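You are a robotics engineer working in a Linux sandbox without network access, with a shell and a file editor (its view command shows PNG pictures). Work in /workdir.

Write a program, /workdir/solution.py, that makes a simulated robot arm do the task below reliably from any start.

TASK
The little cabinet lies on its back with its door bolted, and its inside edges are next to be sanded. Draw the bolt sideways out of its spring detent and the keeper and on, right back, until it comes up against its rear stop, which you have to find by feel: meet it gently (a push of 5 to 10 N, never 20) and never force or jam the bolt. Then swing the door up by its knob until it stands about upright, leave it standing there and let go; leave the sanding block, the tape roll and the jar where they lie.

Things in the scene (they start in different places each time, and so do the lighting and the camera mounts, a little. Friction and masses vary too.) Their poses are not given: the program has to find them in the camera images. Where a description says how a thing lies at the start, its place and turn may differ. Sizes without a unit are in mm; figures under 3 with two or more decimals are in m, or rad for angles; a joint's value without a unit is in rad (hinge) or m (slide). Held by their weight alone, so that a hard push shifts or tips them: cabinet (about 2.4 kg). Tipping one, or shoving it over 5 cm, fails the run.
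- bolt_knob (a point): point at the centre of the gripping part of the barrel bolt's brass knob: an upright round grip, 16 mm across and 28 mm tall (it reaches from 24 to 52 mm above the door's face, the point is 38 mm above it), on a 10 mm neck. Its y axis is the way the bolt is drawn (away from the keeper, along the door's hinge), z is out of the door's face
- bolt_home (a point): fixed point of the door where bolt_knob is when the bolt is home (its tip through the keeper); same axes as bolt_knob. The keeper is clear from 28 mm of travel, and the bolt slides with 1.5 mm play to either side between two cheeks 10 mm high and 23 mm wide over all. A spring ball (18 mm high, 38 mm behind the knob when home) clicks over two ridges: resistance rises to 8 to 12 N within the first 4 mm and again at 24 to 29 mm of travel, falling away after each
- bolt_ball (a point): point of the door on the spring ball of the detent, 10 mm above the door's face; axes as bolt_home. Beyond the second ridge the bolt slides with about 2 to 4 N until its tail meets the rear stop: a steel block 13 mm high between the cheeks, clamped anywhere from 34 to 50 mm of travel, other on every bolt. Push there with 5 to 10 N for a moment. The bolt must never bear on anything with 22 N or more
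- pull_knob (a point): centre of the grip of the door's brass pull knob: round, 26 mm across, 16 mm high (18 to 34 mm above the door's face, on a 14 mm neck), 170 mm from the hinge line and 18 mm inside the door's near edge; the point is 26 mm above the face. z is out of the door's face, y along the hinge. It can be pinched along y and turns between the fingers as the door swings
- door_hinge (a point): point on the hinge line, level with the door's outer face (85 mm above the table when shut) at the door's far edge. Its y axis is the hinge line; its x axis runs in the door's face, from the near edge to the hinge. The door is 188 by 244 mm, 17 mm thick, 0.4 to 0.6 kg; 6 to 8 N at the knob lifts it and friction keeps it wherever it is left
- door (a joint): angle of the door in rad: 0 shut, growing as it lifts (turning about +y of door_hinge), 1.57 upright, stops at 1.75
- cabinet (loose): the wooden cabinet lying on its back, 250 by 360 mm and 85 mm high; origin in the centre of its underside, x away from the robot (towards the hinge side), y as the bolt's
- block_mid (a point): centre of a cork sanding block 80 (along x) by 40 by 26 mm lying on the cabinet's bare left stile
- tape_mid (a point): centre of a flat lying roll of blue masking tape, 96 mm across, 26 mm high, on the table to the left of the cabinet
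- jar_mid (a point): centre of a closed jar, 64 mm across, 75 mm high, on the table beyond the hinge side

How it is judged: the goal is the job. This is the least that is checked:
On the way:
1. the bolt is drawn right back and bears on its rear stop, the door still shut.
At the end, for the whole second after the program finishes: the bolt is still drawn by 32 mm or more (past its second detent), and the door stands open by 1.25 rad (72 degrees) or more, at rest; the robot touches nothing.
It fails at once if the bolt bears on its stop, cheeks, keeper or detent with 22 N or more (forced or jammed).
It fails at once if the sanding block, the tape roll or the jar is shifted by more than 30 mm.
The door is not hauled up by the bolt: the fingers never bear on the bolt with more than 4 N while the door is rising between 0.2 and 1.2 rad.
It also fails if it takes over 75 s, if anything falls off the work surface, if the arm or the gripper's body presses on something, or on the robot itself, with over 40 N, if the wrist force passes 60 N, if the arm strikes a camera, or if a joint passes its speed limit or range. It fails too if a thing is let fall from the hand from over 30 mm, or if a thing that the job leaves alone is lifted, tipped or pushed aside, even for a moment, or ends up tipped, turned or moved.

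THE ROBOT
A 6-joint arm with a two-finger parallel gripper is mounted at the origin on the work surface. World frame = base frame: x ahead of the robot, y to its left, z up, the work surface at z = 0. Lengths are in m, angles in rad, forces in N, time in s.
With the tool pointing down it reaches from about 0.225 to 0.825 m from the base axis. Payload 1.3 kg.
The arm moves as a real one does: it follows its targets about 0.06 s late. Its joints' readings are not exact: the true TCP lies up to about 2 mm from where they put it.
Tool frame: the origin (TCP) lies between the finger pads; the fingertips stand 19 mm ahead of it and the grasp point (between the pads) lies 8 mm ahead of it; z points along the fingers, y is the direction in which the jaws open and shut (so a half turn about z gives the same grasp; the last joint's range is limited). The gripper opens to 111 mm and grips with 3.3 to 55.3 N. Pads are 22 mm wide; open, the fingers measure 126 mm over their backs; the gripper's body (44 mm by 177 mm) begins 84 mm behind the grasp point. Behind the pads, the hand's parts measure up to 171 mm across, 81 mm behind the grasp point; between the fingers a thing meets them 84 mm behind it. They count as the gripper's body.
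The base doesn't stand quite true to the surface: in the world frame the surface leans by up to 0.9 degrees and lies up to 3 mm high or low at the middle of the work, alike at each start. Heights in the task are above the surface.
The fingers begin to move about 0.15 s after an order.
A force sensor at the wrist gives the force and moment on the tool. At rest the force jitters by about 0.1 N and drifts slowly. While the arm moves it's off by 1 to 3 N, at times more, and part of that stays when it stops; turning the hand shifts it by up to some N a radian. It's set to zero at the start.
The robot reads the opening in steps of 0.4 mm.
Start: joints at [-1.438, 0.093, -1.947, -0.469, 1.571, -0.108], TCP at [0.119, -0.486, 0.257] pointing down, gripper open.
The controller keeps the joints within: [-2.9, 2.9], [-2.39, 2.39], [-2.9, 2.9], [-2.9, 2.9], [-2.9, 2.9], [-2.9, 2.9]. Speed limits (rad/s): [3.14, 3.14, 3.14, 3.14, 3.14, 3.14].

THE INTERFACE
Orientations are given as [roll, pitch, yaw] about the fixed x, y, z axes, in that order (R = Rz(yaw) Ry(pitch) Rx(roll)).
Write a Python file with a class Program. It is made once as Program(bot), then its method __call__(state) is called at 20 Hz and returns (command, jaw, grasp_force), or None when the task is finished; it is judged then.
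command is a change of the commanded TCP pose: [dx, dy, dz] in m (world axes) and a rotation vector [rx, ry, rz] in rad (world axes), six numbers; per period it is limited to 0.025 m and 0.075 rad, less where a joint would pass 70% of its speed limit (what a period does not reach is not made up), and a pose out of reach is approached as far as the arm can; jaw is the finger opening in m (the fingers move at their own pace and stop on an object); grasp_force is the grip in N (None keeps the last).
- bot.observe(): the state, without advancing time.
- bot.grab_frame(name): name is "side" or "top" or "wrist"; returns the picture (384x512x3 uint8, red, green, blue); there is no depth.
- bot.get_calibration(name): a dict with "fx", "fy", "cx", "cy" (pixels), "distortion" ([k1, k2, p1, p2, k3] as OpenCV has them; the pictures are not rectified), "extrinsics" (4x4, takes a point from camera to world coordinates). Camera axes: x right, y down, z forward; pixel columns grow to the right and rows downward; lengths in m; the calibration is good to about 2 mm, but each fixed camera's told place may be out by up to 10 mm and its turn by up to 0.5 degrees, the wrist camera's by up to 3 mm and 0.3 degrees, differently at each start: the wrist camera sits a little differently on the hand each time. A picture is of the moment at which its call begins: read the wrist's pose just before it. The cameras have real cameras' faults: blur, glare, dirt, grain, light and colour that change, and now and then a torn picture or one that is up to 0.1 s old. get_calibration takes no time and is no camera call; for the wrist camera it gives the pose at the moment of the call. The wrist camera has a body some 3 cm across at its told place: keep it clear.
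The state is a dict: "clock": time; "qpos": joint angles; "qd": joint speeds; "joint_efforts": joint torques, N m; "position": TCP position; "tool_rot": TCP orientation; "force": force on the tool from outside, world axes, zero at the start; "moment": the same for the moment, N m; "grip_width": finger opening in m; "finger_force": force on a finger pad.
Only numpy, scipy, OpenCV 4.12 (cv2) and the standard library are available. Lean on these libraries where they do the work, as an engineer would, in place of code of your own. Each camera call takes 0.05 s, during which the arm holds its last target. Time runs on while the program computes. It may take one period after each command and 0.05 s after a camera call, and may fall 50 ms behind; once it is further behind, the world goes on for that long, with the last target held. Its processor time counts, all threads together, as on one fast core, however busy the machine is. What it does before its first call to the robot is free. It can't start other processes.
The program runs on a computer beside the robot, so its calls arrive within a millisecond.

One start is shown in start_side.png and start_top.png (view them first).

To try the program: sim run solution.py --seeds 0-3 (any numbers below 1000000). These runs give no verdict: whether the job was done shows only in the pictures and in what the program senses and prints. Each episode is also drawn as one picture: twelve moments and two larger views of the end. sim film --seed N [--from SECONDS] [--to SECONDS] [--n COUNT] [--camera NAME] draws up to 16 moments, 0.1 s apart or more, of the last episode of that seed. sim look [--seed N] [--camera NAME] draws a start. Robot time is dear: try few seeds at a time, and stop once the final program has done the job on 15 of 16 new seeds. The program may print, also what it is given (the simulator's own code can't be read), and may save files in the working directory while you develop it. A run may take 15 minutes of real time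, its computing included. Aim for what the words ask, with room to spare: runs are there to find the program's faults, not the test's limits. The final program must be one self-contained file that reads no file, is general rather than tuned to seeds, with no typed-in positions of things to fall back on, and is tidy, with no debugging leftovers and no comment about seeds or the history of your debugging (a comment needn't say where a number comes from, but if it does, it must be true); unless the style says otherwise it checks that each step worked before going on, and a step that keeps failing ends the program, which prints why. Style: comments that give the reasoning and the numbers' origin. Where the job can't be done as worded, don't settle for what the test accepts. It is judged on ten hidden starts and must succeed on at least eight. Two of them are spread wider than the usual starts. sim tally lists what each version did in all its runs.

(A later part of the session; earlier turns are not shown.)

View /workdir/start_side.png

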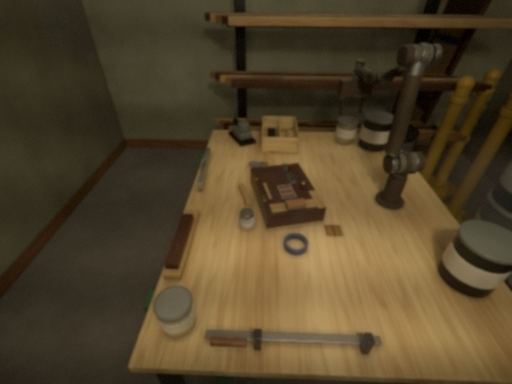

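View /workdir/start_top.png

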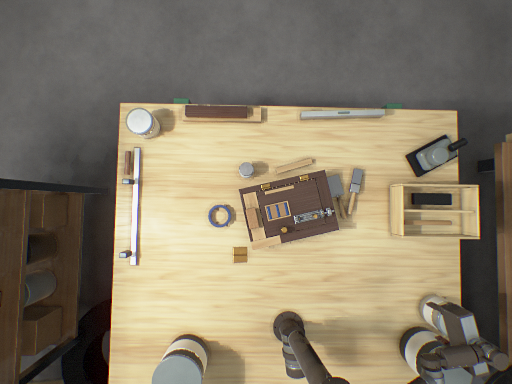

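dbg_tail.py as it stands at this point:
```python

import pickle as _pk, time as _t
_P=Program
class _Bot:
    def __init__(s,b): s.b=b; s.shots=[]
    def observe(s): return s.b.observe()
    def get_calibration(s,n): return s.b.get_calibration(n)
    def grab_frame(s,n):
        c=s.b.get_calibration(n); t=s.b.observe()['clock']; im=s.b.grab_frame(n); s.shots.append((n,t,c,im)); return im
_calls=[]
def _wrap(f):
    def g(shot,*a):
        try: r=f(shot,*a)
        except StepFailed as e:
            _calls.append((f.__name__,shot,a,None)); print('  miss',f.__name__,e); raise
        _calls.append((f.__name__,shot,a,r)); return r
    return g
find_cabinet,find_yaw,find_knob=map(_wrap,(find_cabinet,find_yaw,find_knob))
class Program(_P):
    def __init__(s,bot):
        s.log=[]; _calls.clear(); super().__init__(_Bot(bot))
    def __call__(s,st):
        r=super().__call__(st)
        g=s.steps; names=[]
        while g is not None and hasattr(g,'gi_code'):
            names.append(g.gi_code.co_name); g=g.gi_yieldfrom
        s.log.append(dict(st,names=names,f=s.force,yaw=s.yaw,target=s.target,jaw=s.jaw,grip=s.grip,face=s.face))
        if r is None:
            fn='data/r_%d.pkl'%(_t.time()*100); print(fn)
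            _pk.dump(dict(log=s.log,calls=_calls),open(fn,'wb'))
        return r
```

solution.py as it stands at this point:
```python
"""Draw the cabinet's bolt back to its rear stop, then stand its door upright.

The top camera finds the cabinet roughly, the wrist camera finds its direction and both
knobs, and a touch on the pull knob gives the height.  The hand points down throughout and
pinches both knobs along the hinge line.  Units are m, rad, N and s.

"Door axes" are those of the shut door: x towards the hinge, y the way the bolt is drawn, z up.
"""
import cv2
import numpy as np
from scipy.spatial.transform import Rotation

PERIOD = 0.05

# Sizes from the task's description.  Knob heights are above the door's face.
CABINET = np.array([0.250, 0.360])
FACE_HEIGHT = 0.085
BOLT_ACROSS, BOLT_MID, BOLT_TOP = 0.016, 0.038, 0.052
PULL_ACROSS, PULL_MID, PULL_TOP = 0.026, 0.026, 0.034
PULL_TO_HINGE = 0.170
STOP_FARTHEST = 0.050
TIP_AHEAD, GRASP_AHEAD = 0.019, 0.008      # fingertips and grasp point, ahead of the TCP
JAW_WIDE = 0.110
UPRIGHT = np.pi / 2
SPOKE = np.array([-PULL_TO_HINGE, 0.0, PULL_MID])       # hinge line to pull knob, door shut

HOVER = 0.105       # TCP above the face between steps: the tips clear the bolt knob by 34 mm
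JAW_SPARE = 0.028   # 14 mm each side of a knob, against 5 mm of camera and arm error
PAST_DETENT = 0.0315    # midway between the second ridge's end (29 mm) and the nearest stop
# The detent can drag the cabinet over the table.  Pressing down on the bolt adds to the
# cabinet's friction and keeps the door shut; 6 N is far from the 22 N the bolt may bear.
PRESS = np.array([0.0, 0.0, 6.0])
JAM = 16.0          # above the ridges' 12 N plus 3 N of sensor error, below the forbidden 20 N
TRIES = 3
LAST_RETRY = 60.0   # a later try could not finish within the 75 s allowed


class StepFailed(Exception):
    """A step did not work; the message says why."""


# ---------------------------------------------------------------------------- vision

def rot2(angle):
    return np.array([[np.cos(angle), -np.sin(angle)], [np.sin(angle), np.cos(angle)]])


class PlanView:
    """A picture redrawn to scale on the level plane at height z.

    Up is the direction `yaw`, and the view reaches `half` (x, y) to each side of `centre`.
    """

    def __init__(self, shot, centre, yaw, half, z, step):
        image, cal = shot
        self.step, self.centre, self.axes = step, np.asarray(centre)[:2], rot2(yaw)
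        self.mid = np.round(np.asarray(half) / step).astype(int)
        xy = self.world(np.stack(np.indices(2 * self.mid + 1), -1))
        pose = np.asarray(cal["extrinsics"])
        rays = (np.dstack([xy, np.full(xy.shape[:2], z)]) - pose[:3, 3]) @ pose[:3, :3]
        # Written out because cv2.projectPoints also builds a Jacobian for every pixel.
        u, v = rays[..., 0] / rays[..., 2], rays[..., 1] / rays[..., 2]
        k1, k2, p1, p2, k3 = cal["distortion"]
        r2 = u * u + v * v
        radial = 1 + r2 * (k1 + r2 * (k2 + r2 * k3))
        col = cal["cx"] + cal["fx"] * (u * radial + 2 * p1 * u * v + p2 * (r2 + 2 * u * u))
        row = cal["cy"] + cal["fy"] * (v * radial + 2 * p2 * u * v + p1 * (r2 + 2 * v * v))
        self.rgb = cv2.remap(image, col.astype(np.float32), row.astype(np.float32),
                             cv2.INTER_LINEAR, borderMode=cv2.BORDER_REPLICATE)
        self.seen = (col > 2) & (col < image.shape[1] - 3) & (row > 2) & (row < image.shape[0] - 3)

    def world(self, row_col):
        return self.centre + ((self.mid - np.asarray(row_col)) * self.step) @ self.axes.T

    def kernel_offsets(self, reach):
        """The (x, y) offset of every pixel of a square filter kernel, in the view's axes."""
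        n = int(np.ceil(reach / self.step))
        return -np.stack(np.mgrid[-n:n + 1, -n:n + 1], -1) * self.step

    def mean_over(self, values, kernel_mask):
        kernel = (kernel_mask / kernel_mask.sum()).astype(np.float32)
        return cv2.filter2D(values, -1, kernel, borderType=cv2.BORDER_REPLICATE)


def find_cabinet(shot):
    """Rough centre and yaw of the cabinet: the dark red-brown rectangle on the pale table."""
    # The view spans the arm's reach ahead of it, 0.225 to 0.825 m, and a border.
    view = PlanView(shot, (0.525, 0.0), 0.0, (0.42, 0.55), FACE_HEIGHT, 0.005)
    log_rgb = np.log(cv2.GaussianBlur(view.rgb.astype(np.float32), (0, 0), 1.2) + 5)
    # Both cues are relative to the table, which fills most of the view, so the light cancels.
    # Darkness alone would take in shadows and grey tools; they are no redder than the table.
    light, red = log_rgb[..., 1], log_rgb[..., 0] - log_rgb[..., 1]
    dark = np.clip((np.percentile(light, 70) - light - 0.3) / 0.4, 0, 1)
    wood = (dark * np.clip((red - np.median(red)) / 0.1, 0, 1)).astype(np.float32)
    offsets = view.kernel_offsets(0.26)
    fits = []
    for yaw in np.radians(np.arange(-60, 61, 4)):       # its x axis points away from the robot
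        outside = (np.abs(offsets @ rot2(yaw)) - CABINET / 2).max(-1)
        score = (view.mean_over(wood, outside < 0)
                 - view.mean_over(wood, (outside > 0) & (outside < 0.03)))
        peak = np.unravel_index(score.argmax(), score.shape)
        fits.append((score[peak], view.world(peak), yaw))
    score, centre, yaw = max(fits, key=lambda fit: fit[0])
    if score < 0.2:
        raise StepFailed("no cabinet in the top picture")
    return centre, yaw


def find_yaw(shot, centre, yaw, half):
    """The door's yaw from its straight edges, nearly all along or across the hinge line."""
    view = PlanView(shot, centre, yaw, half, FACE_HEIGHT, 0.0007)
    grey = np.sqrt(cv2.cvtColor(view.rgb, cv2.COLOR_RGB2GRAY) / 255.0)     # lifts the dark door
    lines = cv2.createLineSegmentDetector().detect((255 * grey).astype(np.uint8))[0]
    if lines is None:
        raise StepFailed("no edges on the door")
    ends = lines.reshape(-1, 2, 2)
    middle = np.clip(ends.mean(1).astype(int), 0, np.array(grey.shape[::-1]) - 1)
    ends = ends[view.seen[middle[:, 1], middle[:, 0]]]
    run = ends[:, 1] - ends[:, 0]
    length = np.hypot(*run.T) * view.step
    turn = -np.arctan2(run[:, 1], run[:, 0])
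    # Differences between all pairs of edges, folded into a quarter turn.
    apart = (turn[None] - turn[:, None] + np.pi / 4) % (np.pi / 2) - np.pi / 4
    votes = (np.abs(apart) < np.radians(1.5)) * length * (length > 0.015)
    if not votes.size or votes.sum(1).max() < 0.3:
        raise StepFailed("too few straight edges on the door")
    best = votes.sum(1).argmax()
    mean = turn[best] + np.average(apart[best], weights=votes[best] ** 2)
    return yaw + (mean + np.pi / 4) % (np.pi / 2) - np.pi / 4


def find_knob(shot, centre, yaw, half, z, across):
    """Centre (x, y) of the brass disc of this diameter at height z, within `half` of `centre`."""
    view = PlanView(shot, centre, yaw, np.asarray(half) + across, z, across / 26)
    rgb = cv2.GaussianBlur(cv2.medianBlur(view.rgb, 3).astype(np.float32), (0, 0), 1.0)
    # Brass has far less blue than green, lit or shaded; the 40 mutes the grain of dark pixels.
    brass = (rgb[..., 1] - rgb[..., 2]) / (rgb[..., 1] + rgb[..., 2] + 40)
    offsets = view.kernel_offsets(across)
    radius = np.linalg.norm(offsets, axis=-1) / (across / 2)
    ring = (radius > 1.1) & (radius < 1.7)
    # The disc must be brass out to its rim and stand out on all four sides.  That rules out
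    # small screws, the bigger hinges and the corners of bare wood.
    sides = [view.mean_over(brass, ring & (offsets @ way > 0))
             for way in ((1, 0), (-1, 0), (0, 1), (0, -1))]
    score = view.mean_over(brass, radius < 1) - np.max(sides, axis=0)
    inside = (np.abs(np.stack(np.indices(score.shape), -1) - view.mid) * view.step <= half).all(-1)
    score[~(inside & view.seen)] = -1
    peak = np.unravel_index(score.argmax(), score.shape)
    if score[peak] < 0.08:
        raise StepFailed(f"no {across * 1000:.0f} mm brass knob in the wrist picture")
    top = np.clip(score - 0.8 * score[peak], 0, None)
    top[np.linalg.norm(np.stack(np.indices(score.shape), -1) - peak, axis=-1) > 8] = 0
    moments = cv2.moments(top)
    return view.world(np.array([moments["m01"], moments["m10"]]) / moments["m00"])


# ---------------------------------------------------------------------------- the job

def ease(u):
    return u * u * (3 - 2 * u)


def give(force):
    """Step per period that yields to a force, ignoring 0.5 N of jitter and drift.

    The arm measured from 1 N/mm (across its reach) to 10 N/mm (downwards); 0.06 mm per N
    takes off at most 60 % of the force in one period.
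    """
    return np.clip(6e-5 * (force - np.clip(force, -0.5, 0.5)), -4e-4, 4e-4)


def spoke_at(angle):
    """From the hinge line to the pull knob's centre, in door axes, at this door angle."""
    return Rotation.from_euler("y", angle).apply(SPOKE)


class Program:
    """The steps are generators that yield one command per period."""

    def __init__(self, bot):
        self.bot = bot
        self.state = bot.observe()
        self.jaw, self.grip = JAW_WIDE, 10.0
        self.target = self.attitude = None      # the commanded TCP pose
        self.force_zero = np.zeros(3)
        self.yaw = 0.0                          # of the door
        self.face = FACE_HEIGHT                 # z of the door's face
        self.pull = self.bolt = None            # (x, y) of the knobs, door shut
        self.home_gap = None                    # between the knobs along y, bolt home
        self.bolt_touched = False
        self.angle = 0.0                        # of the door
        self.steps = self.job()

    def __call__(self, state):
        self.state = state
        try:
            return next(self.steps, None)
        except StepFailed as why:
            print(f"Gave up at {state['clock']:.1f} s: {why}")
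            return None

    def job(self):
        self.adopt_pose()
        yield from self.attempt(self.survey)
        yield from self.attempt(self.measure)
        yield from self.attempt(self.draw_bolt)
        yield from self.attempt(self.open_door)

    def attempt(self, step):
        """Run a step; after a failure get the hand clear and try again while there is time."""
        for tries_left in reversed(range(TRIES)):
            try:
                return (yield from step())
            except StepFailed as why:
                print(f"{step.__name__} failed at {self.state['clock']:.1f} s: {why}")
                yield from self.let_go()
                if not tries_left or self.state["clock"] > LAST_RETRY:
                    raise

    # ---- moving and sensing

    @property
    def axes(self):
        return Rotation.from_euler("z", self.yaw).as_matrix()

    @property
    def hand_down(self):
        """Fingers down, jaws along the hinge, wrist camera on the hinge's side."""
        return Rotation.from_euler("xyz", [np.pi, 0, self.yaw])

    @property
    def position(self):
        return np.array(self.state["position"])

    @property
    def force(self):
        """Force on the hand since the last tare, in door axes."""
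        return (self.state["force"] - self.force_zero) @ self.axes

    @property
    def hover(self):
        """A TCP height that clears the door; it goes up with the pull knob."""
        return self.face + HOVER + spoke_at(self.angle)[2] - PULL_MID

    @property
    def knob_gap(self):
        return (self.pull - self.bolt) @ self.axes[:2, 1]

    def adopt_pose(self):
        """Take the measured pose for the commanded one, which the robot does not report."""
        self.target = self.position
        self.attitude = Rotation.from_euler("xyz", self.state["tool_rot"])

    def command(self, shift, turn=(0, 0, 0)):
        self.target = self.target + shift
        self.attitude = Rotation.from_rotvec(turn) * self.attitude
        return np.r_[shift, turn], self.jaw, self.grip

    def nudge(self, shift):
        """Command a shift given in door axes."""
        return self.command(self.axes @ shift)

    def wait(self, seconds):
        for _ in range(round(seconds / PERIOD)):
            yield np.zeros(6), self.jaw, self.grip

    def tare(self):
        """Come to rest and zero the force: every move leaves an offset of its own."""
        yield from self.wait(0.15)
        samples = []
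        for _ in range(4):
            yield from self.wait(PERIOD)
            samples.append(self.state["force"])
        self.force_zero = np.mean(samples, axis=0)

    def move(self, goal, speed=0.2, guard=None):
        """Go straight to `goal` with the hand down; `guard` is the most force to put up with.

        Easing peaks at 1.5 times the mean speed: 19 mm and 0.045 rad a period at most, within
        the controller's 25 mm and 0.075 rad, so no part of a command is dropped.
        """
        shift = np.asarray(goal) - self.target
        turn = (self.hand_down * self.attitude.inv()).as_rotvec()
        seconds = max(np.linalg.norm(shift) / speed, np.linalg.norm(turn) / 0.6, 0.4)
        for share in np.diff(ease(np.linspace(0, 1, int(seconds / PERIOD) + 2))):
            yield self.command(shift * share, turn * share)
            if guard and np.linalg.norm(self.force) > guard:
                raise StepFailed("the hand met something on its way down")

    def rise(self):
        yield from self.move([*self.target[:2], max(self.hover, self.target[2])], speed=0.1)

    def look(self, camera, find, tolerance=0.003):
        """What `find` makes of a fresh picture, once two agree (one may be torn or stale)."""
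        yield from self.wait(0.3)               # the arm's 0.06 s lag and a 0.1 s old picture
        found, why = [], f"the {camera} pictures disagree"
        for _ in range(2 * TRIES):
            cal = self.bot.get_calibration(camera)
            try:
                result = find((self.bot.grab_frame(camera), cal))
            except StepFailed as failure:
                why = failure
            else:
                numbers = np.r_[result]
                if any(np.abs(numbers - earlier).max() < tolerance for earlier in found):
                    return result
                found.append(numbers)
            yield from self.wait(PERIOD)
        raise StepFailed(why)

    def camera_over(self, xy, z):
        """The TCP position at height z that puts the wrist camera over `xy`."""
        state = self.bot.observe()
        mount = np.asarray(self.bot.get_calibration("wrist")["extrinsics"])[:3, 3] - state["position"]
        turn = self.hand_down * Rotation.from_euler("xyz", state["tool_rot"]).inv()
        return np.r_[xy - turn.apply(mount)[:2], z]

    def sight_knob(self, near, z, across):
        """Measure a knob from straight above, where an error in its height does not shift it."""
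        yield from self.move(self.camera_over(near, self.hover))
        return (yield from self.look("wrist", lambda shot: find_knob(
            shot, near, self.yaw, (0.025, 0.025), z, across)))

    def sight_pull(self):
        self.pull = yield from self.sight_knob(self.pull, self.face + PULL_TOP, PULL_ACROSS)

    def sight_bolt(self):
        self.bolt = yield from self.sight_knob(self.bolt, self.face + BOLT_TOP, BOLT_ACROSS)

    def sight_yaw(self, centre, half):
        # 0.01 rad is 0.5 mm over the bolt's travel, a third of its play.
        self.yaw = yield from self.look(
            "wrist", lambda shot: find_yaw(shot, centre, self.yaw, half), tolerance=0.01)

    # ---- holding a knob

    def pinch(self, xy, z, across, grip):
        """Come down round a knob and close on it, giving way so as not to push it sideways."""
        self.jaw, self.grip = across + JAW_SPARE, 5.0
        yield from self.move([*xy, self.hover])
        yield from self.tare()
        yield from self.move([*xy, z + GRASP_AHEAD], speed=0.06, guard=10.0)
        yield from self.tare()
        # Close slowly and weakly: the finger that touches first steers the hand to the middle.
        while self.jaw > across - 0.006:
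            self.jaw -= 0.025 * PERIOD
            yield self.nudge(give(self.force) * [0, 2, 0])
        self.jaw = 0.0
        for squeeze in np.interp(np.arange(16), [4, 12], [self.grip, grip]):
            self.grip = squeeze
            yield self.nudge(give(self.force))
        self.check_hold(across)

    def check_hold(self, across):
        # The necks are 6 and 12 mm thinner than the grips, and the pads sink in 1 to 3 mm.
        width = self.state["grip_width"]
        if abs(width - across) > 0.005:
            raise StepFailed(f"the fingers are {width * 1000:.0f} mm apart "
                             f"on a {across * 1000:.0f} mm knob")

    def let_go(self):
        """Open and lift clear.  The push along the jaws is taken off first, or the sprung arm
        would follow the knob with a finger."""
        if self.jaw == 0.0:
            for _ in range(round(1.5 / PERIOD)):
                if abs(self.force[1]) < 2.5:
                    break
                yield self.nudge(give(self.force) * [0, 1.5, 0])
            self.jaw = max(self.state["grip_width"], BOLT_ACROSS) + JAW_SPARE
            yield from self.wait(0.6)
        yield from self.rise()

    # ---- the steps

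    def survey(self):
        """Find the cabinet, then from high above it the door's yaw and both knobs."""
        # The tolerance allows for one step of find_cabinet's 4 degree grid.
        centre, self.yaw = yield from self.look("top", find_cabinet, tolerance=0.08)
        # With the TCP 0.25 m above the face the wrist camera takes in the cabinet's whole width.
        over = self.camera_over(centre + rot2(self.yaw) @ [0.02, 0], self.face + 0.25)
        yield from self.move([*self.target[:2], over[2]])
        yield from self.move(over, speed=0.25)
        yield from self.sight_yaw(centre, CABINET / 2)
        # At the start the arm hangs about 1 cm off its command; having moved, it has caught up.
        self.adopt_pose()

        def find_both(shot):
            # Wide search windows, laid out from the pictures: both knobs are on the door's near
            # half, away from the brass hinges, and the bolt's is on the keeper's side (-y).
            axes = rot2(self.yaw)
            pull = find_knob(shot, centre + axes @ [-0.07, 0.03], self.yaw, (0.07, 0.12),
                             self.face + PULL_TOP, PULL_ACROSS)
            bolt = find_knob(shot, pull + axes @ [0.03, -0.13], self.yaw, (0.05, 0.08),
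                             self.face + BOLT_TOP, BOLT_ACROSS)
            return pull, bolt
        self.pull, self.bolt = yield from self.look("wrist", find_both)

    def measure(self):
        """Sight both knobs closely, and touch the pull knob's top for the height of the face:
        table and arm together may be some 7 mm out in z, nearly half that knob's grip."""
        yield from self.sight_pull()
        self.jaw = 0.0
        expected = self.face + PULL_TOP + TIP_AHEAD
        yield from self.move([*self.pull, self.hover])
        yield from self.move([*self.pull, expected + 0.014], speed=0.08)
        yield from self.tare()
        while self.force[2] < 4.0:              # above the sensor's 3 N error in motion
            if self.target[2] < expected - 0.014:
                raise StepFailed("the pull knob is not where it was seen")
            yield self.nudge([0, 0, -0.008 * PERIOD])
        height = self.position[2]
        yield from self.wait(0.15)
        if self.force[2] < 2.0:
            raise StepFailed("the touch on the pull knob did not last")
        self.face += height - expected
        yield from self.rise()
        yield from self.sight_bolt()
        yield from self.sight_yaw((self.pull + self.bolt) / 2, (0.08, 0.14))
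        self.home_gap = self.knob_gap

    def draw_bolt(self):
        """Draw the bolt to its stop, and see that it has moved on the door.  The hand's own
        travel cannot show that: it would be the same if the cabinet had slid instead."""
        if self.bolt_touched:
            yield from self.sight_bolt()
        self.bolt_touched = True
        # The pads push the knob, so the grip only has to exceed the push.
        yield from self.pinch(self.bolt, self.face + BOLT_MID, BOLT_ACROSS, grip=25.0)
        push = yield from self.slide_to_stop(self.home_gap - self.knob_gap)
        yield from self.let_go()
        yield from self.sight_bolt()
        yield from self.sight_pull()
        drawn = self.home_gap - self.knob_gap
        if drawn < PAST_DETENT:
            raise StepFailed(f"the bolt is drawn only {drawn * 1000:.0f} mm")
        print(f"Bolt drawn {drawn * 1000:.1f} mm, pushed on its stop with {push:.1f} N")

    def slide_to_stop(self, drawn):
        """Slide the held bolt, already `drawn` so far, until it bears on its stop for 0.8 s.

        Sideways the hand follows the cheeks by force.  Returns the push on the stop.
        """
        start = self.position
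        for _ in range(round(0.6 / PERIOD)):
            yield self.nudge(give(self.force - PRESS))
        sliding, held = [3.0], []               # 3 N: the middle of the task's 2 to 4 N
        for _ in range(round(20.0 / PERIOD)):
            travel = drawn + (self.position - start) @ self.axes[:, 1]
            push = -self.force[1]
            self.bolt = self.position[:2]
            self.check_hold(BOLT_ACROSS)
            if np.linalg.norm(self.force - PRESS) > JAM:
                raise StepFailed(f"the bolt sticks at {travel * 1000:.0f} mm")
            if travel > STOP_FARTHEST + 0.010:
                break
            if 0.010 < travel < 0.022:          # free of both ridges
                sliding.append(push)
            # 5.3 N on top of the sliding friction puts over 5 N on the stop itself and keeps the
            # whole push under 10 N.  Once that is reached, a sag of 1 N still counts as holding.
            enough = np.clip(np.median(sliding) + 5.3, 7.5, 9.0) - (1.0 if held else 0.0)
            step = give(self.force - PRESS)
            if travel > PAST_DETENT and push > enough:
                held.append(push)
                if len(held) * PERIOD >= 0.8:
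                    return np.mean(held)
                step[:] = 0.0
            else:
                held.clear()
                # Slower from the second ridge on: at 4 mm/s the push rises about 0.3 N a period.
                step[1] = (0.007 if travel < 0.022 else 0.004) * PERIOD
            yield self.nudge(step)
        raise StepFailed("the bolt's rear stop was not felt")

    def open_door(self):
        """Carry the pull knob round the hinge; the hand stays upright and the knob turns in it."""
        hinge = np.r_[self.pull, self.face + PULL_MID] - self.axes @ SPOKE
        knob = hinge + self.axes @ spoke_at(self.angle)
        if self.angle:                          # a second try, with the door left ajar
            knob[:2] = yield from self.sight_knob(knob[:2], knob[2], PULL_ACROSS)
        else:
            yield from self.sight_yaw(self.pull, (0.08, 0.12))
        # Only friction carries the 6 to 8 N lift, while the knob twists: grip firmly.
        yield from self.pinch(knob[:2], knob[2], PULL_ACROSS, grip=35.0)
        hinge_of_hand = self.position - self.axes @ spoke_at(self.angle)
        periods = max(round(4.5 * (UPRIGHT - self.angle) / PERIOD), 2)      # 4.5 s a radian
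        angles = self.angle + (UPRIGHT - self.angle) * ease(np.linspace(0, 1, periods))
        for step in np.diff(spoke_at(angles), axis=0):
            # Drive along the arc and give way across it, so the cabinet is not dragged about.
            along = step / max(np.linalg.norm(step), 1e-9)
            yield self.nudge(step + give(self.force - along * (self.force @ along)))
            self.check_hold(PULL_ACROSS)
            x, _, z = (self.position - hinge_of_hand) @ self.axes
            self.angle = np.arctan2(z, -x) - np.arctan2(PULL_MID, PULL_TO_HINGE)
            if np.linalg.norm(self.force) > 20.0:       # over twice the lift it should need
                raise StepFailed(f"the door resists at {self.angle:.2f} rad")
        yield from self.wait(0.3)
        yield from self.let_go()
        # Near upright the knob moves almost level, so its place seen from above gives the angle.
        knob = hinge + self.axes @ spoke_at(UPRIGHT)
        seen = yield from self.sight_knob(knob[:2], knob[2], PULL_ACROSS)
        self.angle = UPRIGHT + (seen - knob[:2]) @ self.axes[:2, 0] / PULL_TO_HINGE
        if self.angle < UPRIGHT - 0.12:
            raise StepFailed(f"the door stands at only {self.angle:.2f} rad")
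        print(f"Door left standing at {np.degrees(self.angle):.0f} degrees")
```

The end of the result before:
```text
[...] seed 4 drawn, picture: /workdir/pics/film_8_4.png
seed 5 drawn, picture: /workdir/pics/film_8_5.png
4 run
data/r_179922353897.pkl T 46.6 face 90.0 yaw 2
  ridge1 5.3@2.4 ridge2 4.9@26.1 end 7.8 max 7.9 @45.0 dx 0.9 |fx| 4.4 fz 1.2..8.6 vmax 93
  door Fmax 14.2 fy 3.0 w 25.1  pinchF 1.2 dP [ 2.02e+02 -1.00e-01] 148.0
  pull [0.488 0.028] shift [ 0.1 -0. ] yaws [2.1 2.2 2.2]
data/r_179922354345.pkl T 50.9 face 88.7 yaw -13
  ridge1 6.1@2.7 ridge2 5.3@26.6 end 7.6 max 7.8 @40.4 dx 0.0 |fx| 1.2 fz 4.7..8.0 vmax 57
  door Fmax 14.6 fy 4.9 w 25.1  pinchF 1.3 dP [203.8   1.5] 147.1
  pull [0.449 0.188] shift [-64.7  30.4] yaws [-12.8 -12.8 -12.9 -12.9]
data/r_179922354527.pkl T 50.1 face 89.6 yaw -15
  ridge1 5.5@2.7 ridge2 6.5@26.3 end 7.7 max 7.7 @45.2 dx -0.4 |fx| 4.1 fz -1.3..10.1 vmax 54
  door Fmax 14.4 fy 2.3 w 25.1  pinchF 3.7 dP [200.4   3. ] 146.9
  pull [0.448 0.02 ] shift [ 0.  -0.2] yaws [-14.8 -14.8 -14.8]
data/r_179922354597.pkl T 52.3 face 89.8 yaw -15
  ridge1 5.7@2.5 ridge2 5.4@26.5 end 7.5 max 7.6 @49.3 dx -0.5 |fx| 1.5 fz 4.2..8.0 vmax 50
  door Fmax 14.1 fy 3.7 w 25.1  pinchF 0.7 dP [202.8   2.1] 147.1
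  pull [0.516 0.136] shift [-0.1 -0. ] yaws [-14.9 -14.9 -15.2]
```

```bash
cd /workdir; python3 - <<'E'
import pickle,glob,numpy as np,cv2
from solution import *
rows=[]
for f in sorted(glob.glob('data/r_*'))[-3:]:
    d=pickle.load(open(f,'rb'))
    i=[i for i,c in enumerate(d['calls']) if c[3] is None][0];c=d['calls'][i]
    print(f,d['calls'][0][3],d['calls'][i-1][3],c[2])
    im=c[1][0];x=cv2.GaussianBlur(im.astype(np.float32),(0,0),1)
    y=(x[...,1]-x[...,2])/(x[...,1]+x[...,2]+40)
    rows.append(np.hstack([im[...,::-1],cv2.cvtColor(np.clip(y*500+50,0,255).astype(np.uint8),8),d['calls'][0][1][0][...,::-1]]))
cv2.imwrite('pics/z.png',np.vstack(rows))
E
```

View /workdir/pics/z.png

```text
data/r_179922354345.pkl (array([0.51, 0.13]), np.float64(-0.2792526803190927)) [0.51357276 0.15718478] (array([0.51396979, 0.02376873]), np.float64(-0.22382296142665448), (0.05, 0.08), 0.137, 0.016)
data/r_179922354527.pkl (array([ 0.52 , -0.035]), np.float64(-0.2792526803190927)) -0.25904127575512037 (array([ 0.63704293, -0.02975983]), np.float64(-0.25904127575512037), (0.025, 0.025), np.float64(0.25957125302172823), 0.026)
data/r_179922354597.pkl (array([0.57, 0.08]), np.float64(-0.2792526803190927)) -0.26442572094555006 (array([0.70496554, 0.08560748]), np.float64(-0.26442572094555006), (0.025, 0.025), np.float64(0.2598284383586137), 0.026)
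```

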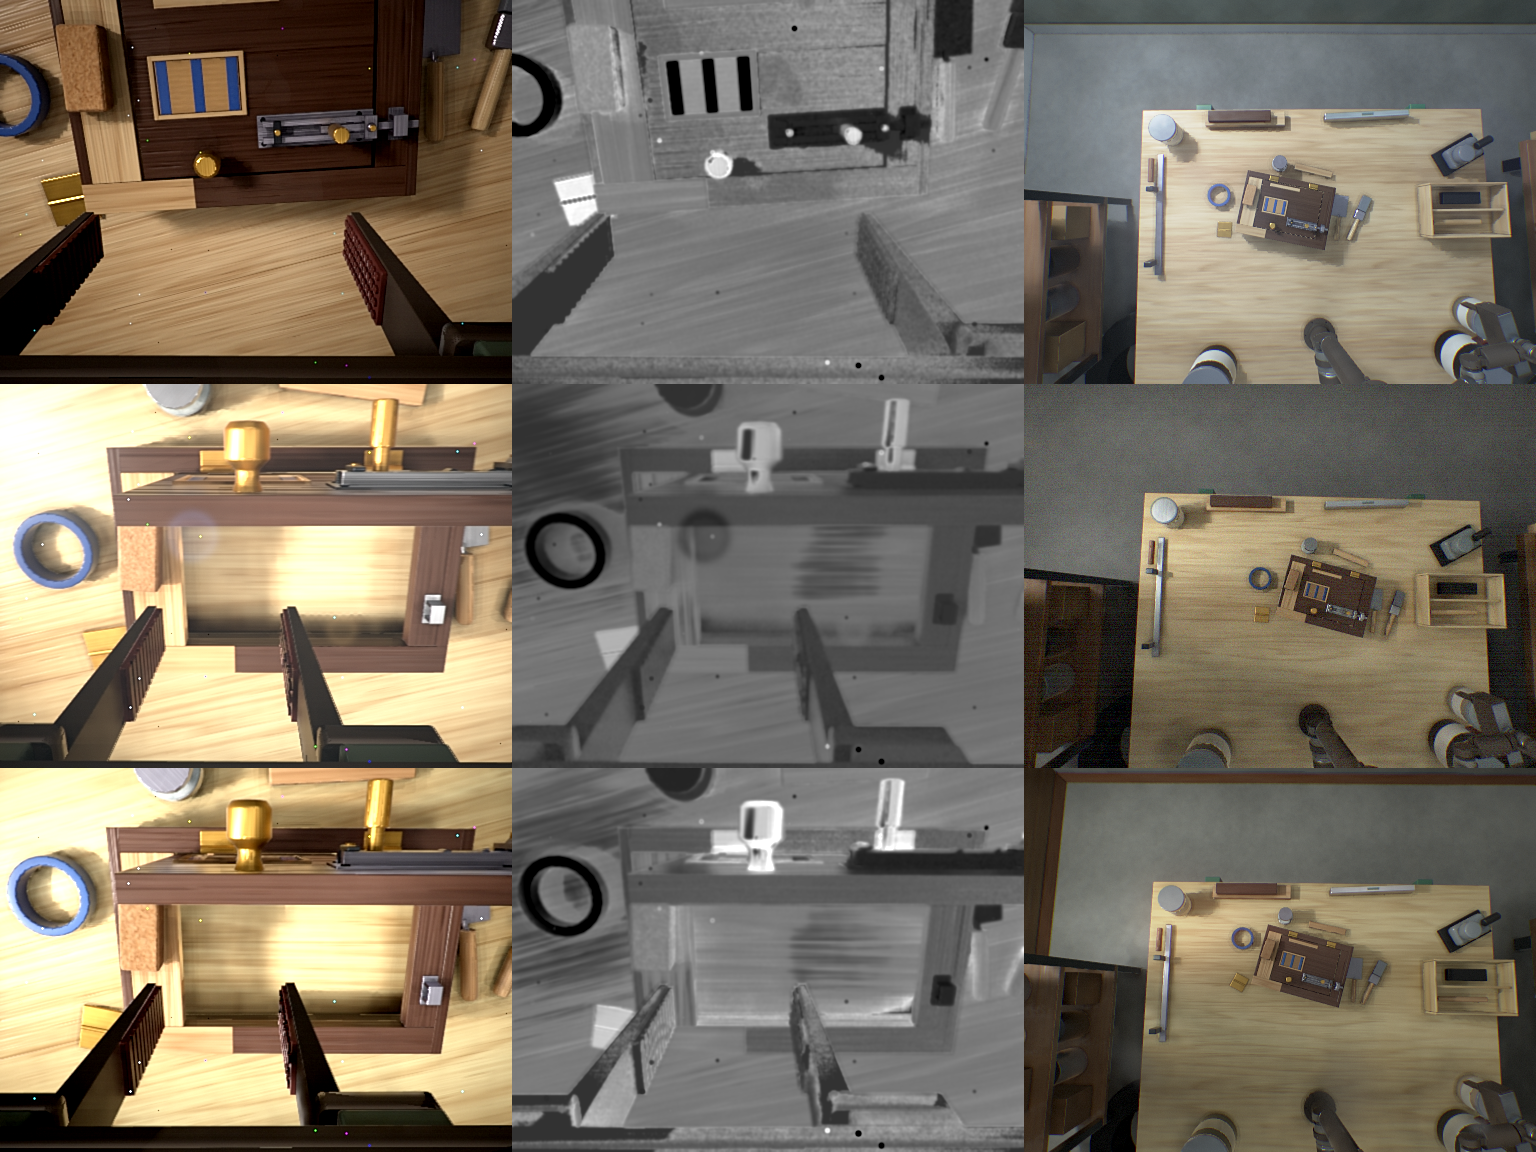

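```bash
cd /workdir; cat > t2.py <<'E'
import pickle,glob,numpy as np,cv2,sys
from solution import PlanView
def fk(shot, centre, yaw, half, z, across, skip):
    view = PlanView(shot, centre, yaw, np.asarray(half) + across, z, across / 26)
    rgb = cv2.GaussianBlur(cv2.medianBlur(view.rgb, 3).astype(np.float32), (0, 0), 1.0)
    brass = (rgb[..., 1] - rgb[..., 2]) / (rgb[..., 1] + rgb[..., 2] + 80)
    brass = np.maximum(brass, 0.2*np.clip((np.minimum(rgb[...,0],rgb[...,1])-235)/15,0,1)*(skip<3))
    brass = np.clip(brass,0,None)
    if skip>2: brass=cv2.morphologyEx(brass,cv2.MORPH_CLOSE,np.ones((1,11),np.uint8))
    offsets = view.kernel_offsets(across)
    radius = np.linalg.norm(offsets, axis=-1) / (across / 2)
    sector = (np.arctan2(offsets[...,1],offsets[...,0])/(np.pi/4)+.5)%8//1
    ring = (radius > 1.1) & (radius < 1.7)
    sides = np.sort([view.mean_over(brass, ring & (sector==k)) for k in range(8)],axis=0)
    score = view.mean_over(brass, radius < 1) - sides[7-skip:].mean(0) if skip<3 else view.mean_over(brass, radius < 1) - sides[7-skip]
    inside = (np.abs(np.stack(np.indices(score.shape), -1) - view.mid) * view.step <= half).all(-1)
    score[~(inside & view.seen)] = -1
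    peak = np.unravel_index(score.argmax(), score.shape)
    far=np.linalg.norm(np.stack(np.indices(score.shape), -1) - peak, axis=-1) > 22
    return score[peak],score[far].max(),view.world(peak)
for f in sorted(glob.glob('data/r_*'))[-int(sys.argv[1]):]:
    d=pickle.load(open(f,'rb'));print(f);last=[]
    for c in d['calls']:
        if c[0]!='find_knob':continue
        a=c[2][:5]
        if any(np.allclose(np.r_[a[0][:2],a[3]],l,atol=5e-4) for l in last):continue
        last.append(np.r_[a[0][:2],a[3]])
        s,s2,p=fk(c[1],*a,4 if a[3]>.2 else 1)
        print('  %.0f half %.3f z %.3f  %.3f second %.3f'%(a[4]*1e3,a[2][0],a[3],s,s2),np.round((p-(a[0][:2] if c[3] is None else c[3]))*1e3,1))
E
python3 t2.py 6
```

```text
data/r_179922322175.pkl
  26 half 0.070 z 0.119  0.161 second 0.016 [-0.4  0.4]
  16 half 0.050 z 0.137  0.146 second 0.028 [ 0.  -0.4]
  16 half 0.025 z 0.142  0.198 second 0.001 [ 0.4 -0. ]
  16 half 0.025 z 0.142  0.163 second 0.001 [ 0.4 -0.7]
  26 half 0.025 z 0.124  0.185 second 0.002 [-0.2  0.2]
  26 half 0.020 z 0.269  0.159 second 0.119 [ 1.3 -0.6]
data/r_179922340075.pkl
  26 half 0.070 z 0.119  0.159 second 0.016 [-0.4  0.6]
  16 half 0.050 z 0.137  0.146 second 0.027 [-0.1 -0.6]
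  26 half 0.025 z 0.119  0.190 second -0.006 [0.8 0.1]
  16 half 0.025 z 0.142  0.197 second 0.003 [ 0.2 -0.1]
  16 half 0.025 z 0.142  0.165 second 0.002 [ 0.6 -0.8]
  26 half 0.025 z 0.124  0.183 second -0.005 [0.  0.1]
  26 half 0.020 z 0.262  0.156 second 0.112 [2.7 1.1]
data/r_179922353897.pkl
  26 half 0.070 z 0.119  0.158 second 0.053 [-0.7  1.4]
  16 half 0.050 z 0.137  0.174 second 0.029 [-0.2 -0.1]
  26 half 0.025 z 0.119  0.178 second -0.004 [ 0.5 -0.3]
  16 half 0.025 z 0.142  0.218 second 0.000 [ 0.2 -0.1]
  16 half 0.025 z 0.142  0.185 second 0.002 [ 0.1 -0.7]
  26 half 0.025 z 0.124  0.181 second -0.003 [-0.2  0. ]
  26 half 0.025 z 0.260  0.141 second 0.094 [1.5 0.6]
data/r_179922354345.pkl
  26 half 0.070 z 0.119  0.171 second 0.055 [-62.5  29.3]
  16 half 0.050 z 0.137  0.008 second 0.007 [-13.7   0.6]
  26 half 0.070 z 0.119  0.152 second 0.060 [0.2 0.4]
  16 half 0.050 z 0.137  0.139 second 0.040 [ 0.5 -0.5]
  26 half 0.025 z 0.119  0.194 second -0.011 [-0.5 -0.4]
  16 half 0.025 z 0.141  0.243 second 0.007 [0.  0.1]
  16 half 0.025 z 0.141  0.200 second 0.007 [-0.4 -0.3]
  26 half 0.025 z 0.123  0.190 second -0.010 [ 0.1 -0.3]
  26 half 0.025 z 0.259  0.160 second 0.101 [-0.5  0.3]
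data/r_179922354527.pkl
  26 half 0.070 z 0.119  0.147 second 0.077 [1.1 0. ]
  16 half 0.050 z 0.137  0.125 second 0.120 [ -7.8 -54.7]
  26 half 0.025 z 0.119  0.162 second -0.000 [-0.  -0.4]
  16 half 0.025 z 0.142  0.192 second 0.001 [ 0.3 -0.1]
  16 half 0.025 z 0.142  0.157 second -0.000 [-0.1 -0.7]
  26 half 0.025 z 0.124  0.158 second 0.001 [0.  0.1]
  26 half 0.025 z 0.260  0.104 second 0.070 [-11.7  10.4]
  26 half 0.025 z 0.259  0.097 second 0.068 [-14.9  10.2]
data/r_179922354597.pkl
  26 half 0.070 z 0.119  0.171 second 0.068 [0.5 0.2]
  16 half 0.050 z 0.137  0.158 second 0.028 [0.5 0.1]
  26 half 0.025 z 0.119  0.181 second -0.005 [-0.2  0.5]
  16 half 0.025 z 0.142  0.218 second 0.000 [ 0.4 -0. ]
  16 half 0.025 z 0.142  0.182 second 0.007 [ 0.2 -0.3]
  26 half 0.025 z 0.124  0.174 second -0.002 [0.5 0.7]
  26 half 0.025 z 0.260  0.163 second 0.094 [-9.6  6.7]
  26 half 0.025 z 0.259  0.150 second 0.126 [-2.4  2.7]
```

```bash
cd /workdir; python3 - <<'E'
s=open('solution.py').read()
a=s.index('def find_knob');b=s.index('    inside = (np.abs(np.stack')
s=s[:a]+'''def find_knob(shot, centre, yaw, half, z, across, side_on=False):
    """Centre (x, y) of the brass knob of this diameter at height z, within `half` of `centre`."""
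    view = PlanView(shot, centre, yaw, np.asarray(half) + across, z, across / 26)
    rgb = cv2.GaussianBlur(cv2.medianBlur(view.rgb, 3).astype(np.float32), (0, 0), 1.0)
    # Brass has far less blue than green, lit or shaded; the 80 mutes the dark, reddish door.
    brass = np.clip((rgb[..., 1] - rgb[..., 2]) / (rgb[..., 1] + rgb[..., 2] + 80), 0, None)
    if side_on:                                 # fill the white highlight along the knob's side
        brass = cv2.morphologyEx(brass, cv2.MORPH_CLOSE, np.ones((1, 11), np.uint8))
    offsets = view.kernel_offsets(across)
    radius = np.linalg.norm(offsets, axis=-1) / (across / 2)
    sector = np.round(np.arctan2(offsets[..., 1], offsets[..., 0]) / (np.pi / 4)) % 8
    ring = (radius > 1.1) & (radius < 1.7)
    # The disc must be brass out to its rim and stand out from the two yellowest of the eight
    # sectors round it.  That rules out small screws, the bigger hinges and bare wood.  Side on,
    # the knob's own neck and corners reach into the ring, so the middle sectors count instead.
    sectors = np.sort([view.mean_over(brass, ring & (sector == k)) for k in range(8)], axis=0)
    surround = (sectors[3:5] if side_on else sectors[6:]).mean(0)
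    score = view.mean_over(brass, radius < 1) - surround
'''+s[b:]
s=s.replace("if score[peak] < 0.08:","if score[peak] < 0.07:                      # knobs scored from 0.1 to 0.25 in trials")
s=s.replace("    top = np.clip(score - 0.8","    # The centroid of the peak's cap places it between pixels.\n    top = np.clip(score - 0.8")
s=s.replace('''        for tries_left in reversed(range(TRIES)):
''','''        for self.retries in range(TRIES):
''')
s=s.replace("if not tries_left or self","if self.retries == TRIES - 1 or self")
s=s.replace('''        for self.retries in range(TRIES):
''','''        for retries in range(TRIES):
            self.retries = retries
''').replace("if self.retries == TRIES","if retries == TRIES")
s=s.replace("        self.bolt_touched = False\n","        self.retries = 0                        # of the present step\n")
s=s.replace('''        if self.bolt_touched:
            yield from self.sight_bolt()
        self.bolt_touched = True
''','''        if self.retries:
            yield from self.sight_bolt()
''')
s=s.replace('''        """The TCP position at height z that puts the wrist camera over `xy`."""
''','''        """The TCP position at height z that puts the wrist camera over `xy`.

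        Each retry looks from 20 mm further to the side, in case glare hid what was sought.
        """
        xy = xy + self.axes[:2, 1] * 0.020 * self.retries
''')
s=s.replace('''    def sight_yaw(''','''    def sight_raised_pull(self, knob):
        """Where the open door's knob is, expected at `knob` (x, y, z).

        Seen from 70 mm beyond it, it shows against the dark door instead of a brass hinge.
        """
        yield from self.move(self.camera_over(knob[:2] + self.axes[:2, 0] * 0.070, self.hover))
        return (yield from self.look("wrist", lambda shot: find_knob(
            shot, knob, self.yaw, (0.03, 0.02), knob[2], PULL_ACROSS, side_on=True)))

    def sight_yaw(''')
s=s.replace('''        if self.angle:                          # a second try, with the door left ajar
            knob[:2] = yield from self.sight_knob(knob[:2], knob[2], PULL_ACROSS)
''','''        if self.angle > 0.1:                    # an earlier try left the door ajar
            knob[:2] = yield from self.sight_raised_pull(knob)
''')
s=s.replace("seen = yield from self.sight_knob(knob[:2], knob[2], PULL_ACROSS)","seen = yield from self.sight_raised_pull(knob)")
s=s.replace("so its place seen from above gives","so its place in the picture gives")
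s=s.replace("        self.jaw = 0.0\n        expected","        self.jaw = 0.001                        # shut, but holding nothing\n        expected")
open('solution.py','w').write(s)
t=open('dbg_tail.py').read().replace("def g(shot,*a):","def g(shot,*a,**k):").replace("f(shot,*a)","f(shot,*a,**k)")
open('dbg_tail.py','w').write(t)
E
cat > t2.py <<'E'
import pickle,glob,numpy as np,sys,re
src=open('solution.py').read().replace("    if score[peak] < 0.07","    INFO[:]=score[peak],score[np.linalg.norm(np.stack(np.indices(score.shape), -1) - peak, axis=-1) > 22].max()\n    if score[peak] < 0.07").replace("    if score < 0.2","    INFO[:]=score,0\n    if score < 0.2").replace("    best = votes","    INFO[:]=votes.sum(1).max(),0\n    best = votes")
INFO=[0,0];exec(src)
for f in sorted(glob.glob('data/r_*'))[-int(sys.argv[1]):]:
    d=pickle.load(open(f,'rb'));out=[];last=[]
    for c in d['calls']:
        a=c[2];key=c[0]+str(np.round(np.r_[a[0],a[-1]],3) if a else '')+str(np.round(c[1][1]['extrinsics'][:3,3],2))
        if key in last: continue
        last.append(key)
        try: r=globals()[c[0]](c[1],*a,**(dict(side_on=True) if c[0]=='find_knob' and a[3]>.2 else {}))
        except StepFailed: r=None
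        out.append({'find_knob':'k','find_yaw':'y','find_cabinet':'c'}[c[0]]+('%.2f/%.2f'%tuple(INFO) if c[0]=='find_knob' else '%.2f'%INFO[0])+('!' if r is None else '*' if c[3] is not None and np.abs(np.r_[r]-np.r_[c[3]]).max()>.003 else ''))
    print(f[-10:],*out)
E
python3 t2.py 6; cat solution.py dbg_tail.py > dbg.py; sim run dbg.py --seeds 4-9; python3 summ.py 6; python3 t2.py 6
```

```text
322175.pkl c0.41 y6.07 k0.16/0.02 k0.15/0.03 k0.20/0.00 y3.31 k0.16/0.00 k0.19/0.00 k0.15/0.11
340075.pkl c0.41 y6.13 k0.16/0.02 k0.15/0.03 k0.19/-0.01 k0.20/0.00 y3.11 k0.17/0.00 k0.18/-0.00 y2.94 k0.15/0.11
353897.pkl c0.55 y4.65 k0.16/0.05 k0.17/0.03 k0.18/-0.00 k0.22/0.00 y2.51 k0.19/0.00 k0.18/-0.00 y1.78 k0.14/0.09
354345.pkl c0.31 y5.33 k0.17/0.05* k0.01/0.01! y5.19 k0.15/0.06 k0.14/0.04 k0.19/-0.01 k0.24/0.01 y4.01 k0.20/0.01 k0.19/-0.01 y2.04 k0.14/0.09 k0.13/0.09
354527.pkl c0.60 y4.31 k0.15/0.07 k0.12/0.03 k0.12/0.03 k0.16/-0.00 k0.19/0.00 y1.73 k0.16/-0.00 k0.16/0.00 y1.63 k0.09/0.06 k0.09/0.06 k0.09/0.06
354597.pkl c0.60 y5.22 k0.17/0.07 k0.16/0.04 k0.18/-0.00 k0.22/0.00 y2.23 k0.18/0.01 k0.17/-0.00 y1.89 k0.15/0.11 k0.15/0.11 k0.15/0.10
seed 4: ran (49.08 s, 0.23 s of it while the program computed)
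  peaks (forces smoothed over 0.04 s; joint_speed as a share of its limit): {'wrist_N': 14.23, 'joint_speed': 0.34}
  printed:
    Bolt drawn 48.6 mm, pushed on its stop with 7.5 N
    Door left standing at 96 degrees
    data/r_179922366395.pkl
seed 5: ran (47.83 s, 0.23 s of it while the program computed)
  peaks (forces smoothed over 0.04 s; joint_speed as a share of its limit): {'wrist_N': 14.3, 'joint_speed': 0.38}
  printed:
    Bolt drawn 39.2 mm, pushed on its stop with 7.8 N
    Door left standing at 92 degrees
    data/r_179922366398.pkl
seed 6: ran (58.59 s, 0.34 s of it while the program computed)
  peaks (forces smoothed over 0.04 s; joint_speed as a share of its limit): {'wrist_N': 13.1, 'joint_speed': 0.32}
  printed:
    Bolt drawn 40.4 mm, pushed on its stop with 7.8 N
      miss find_knob no 26 mm brass knob in the wrist picture
    open_door failed at 48.3 s: the door stands at only 1.45 rad
    Door left standing at 98 degrees
    data/r_179922367373.pkl
seed 7: ran (46.48 s, 0.23 s of it while the program computed)
  peaks (forces smoothed over 0.04 s; joint_speed as a share of its limit): {'wrist_N': 12.93, 'joint_speed': 0.36}
  printed:
    Bolt drawn 34.1 mm, pushed on its stop with 7.7 N
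      miss find_knob no 26 mm brass knob in the wrist picture
    Door left standing at 96 degrees
    data/r_179922366226.pkl
seed 8: ran (45.68 s, 0.23 s of it while the program computed)
  peaks (forces smoothed over 0.04 s; joint_speed as a share of its limit): {'wrist_N': 13.8, 'joint_speed': 0.36}
  printed:
    Bolt drawn 35.9 mm, pushed on its stop with 7.7 N
    Door left standing at 93 degrees
    data/r_179922370483.pkl
seed 9: ran (49.64 s, 0.24 s of it while the program computed)
  peaks (forces smoothed over 0.04 s; joint_speed as a share of its limit): {'wrist_N': 13.55, 'joint_speed': 0.29}
  printed:
    Bolt drawn 41.1 mm, pushed on its stop with 7.7 N
    Door left standing at 92 degrees
    data/r_179922370904.pkl
seed 4 drawn, picture: /workdir/pics/film_14_4.png
seed 5 drawn, picture: /workdir/pics/film_14_5.png
seed 6 drawn, picture: /workdir/pics/film_14_6.png
seed 7 drawn, picture: /workdir/pics/film_14_7.png
seed 8 drawn, picture: /workdir/pics/film_14_8.png
seed 9 drawn, picture: /workdir/pics/film_14_9.png
6 run
data/r_179922366226.pkl T 45.1 face 88.7 yaw -10
  ridge1 5.4@2.5 ridge2 5.5@26.4 end 7.8 max 7.9 @34.7 dx -1.4 |fx| 2.2 fz 4.8..8.4 vmax 44
  door Fmax 11.9 fy 2.9 w 25.1  pinchF 1.0 dP [198.9   2.2] 146.9
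  pull [0.414 0.101] shift [ 0.  -0.2] yaws [-10. -10. -10.]
data/r_179922366395.pkl T 47.7 face 89.8 yaw -15
  ridge1 5.8@2.4 ridge2 5.4@26.6 end 7.5 max 7.6 @49.3 dx -0.5 |fx| 1.4 fz 4.2..7.9 vmax 45
  door Fmax 14.2 fy 3.8 w 25.1  pinchF 0.6 dP [203.3   2. ] 147.1
  pull [0.516 0.136] shift [ 0.1 -0.1] yaws [-14.9 -14.9 -15.1]
data/r_179922366398.pkl T 46.5 face 88.7 yaw -13
  ridge1 5.4@2.5 ridge2 5.4@26.4 end 7.8 max 7.8 @40.4 dx -0.2 |fx| 2.0 fz 4.0..8.7 vmax 73
  door Fmax 14.1 fy 4.0 w 25.1  pinchF 1.7 dP [203.4   0.8] 147.2
  pull [0.449 0.188] shift [0.1 0.1] yaws [-12.8 -12.9 -12.8]
data/r_179922367373.pkl T 57.2 face 89.5 yaw -5
  ridge1 5.4@2.7 ridge2 5.8@26.6 end 7.8 max 7.9 @41.2 dx -0.4 |fx| 1.2 fz 5.0..7.8 vmax 63
  door Fmax 12.0 fy 2.4 w 25.1  pinchF 1.4 dP [215.3   2.8] 142.3
  pull [0.486 0.127] shift [-0.  -0.2] yaws [-4.8 -4.9 -4.9]
data/r_179922370483.pkl T 44.3 face 88.8 yaw 9
  ridge1 5.0@2.5 ridge2 5.9@26.7 end 7.8 max 7.8 @36.5 dx -1.3 |fx| 2.6 fz 2.2..10.7 vmax 82
  door Fmax 13.8 fy 3.3 w 25.1  pinchF 1.5 dP [205.   -2.3] 148.5
  pull [0.425 0.116] shift [ 0.1 -0.2] yaws [9.1 9.1 9.1]
data/r_179922370904.pkl T 48.3 face 90.2 yaw 9
  ridge1 6.1@2.9 ridge2 5.7@26.6 end 7.7 max 7.8 @42.0 dx -1.9 |fx| 1.7 fz 3.0..9.0 vmax 61
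  door Fmax 14.1 fy 2.3 w 25.1  pinchF 1.3 dP [203.5  -0.5] 147.7
  pull [0.516 0.053] shift [-0.1  0.2] yaws [8.8 8.8 8.8]
366226.pkl c0.60 y4.64 k0.15/0.05 k0.08/0.02 k0.17/-0.00 k0.18/0.00 y2.23 k0.15/0.00 k0.17/-0.00 y1.58 k0.06/0.04! k0.13/0.11
366395.pkl c0.60 y5.22 k0.17/0.07 k0.16/0.04 k0.18/-0.01 k0.22/0.00 y2.27 k0.18/0.01 k0.17/-0.00 y1.78 k0.11/0.10
366398.pkl c0.31 y5.33 k0.17/0.05 k0.15/0.04 k0.19/-0.01 k0.24/0.01 y3.98 k0.20/0.01 k0.19/-0.01 y2.07 k0.17/0.11
367373.pkl c0.28 y3.50 k0.15/0.05 k0.15/0.03 k0.15/0.03 k0.16/-0.00 k0.20/0.00 y3.17 k0.18/0.01 k0.16/-0.00 y1.87 k0.07/0.03! k0.11/0.07 k0.11/0.07 k0.11/0.04 k0.12/0.06
370483.pkl c0.59 y4.24 k0.16/0.05 k0.13/0.03 k0.17/-0.00 k0.21/0.00 y1.88 y1.89 k0.17/0.00 k0.17/0.00 y1.66 k0.13/0.08
370904.pkl c0.60 y3.41 k0.13/0.07 k0.15/0.02 k0.12/-0.00 k0.19/0.00 y2.82 k0.16/0.00 k0.16/-0.00 y1.69 k0.12/0.08 k0.12/0.08
```

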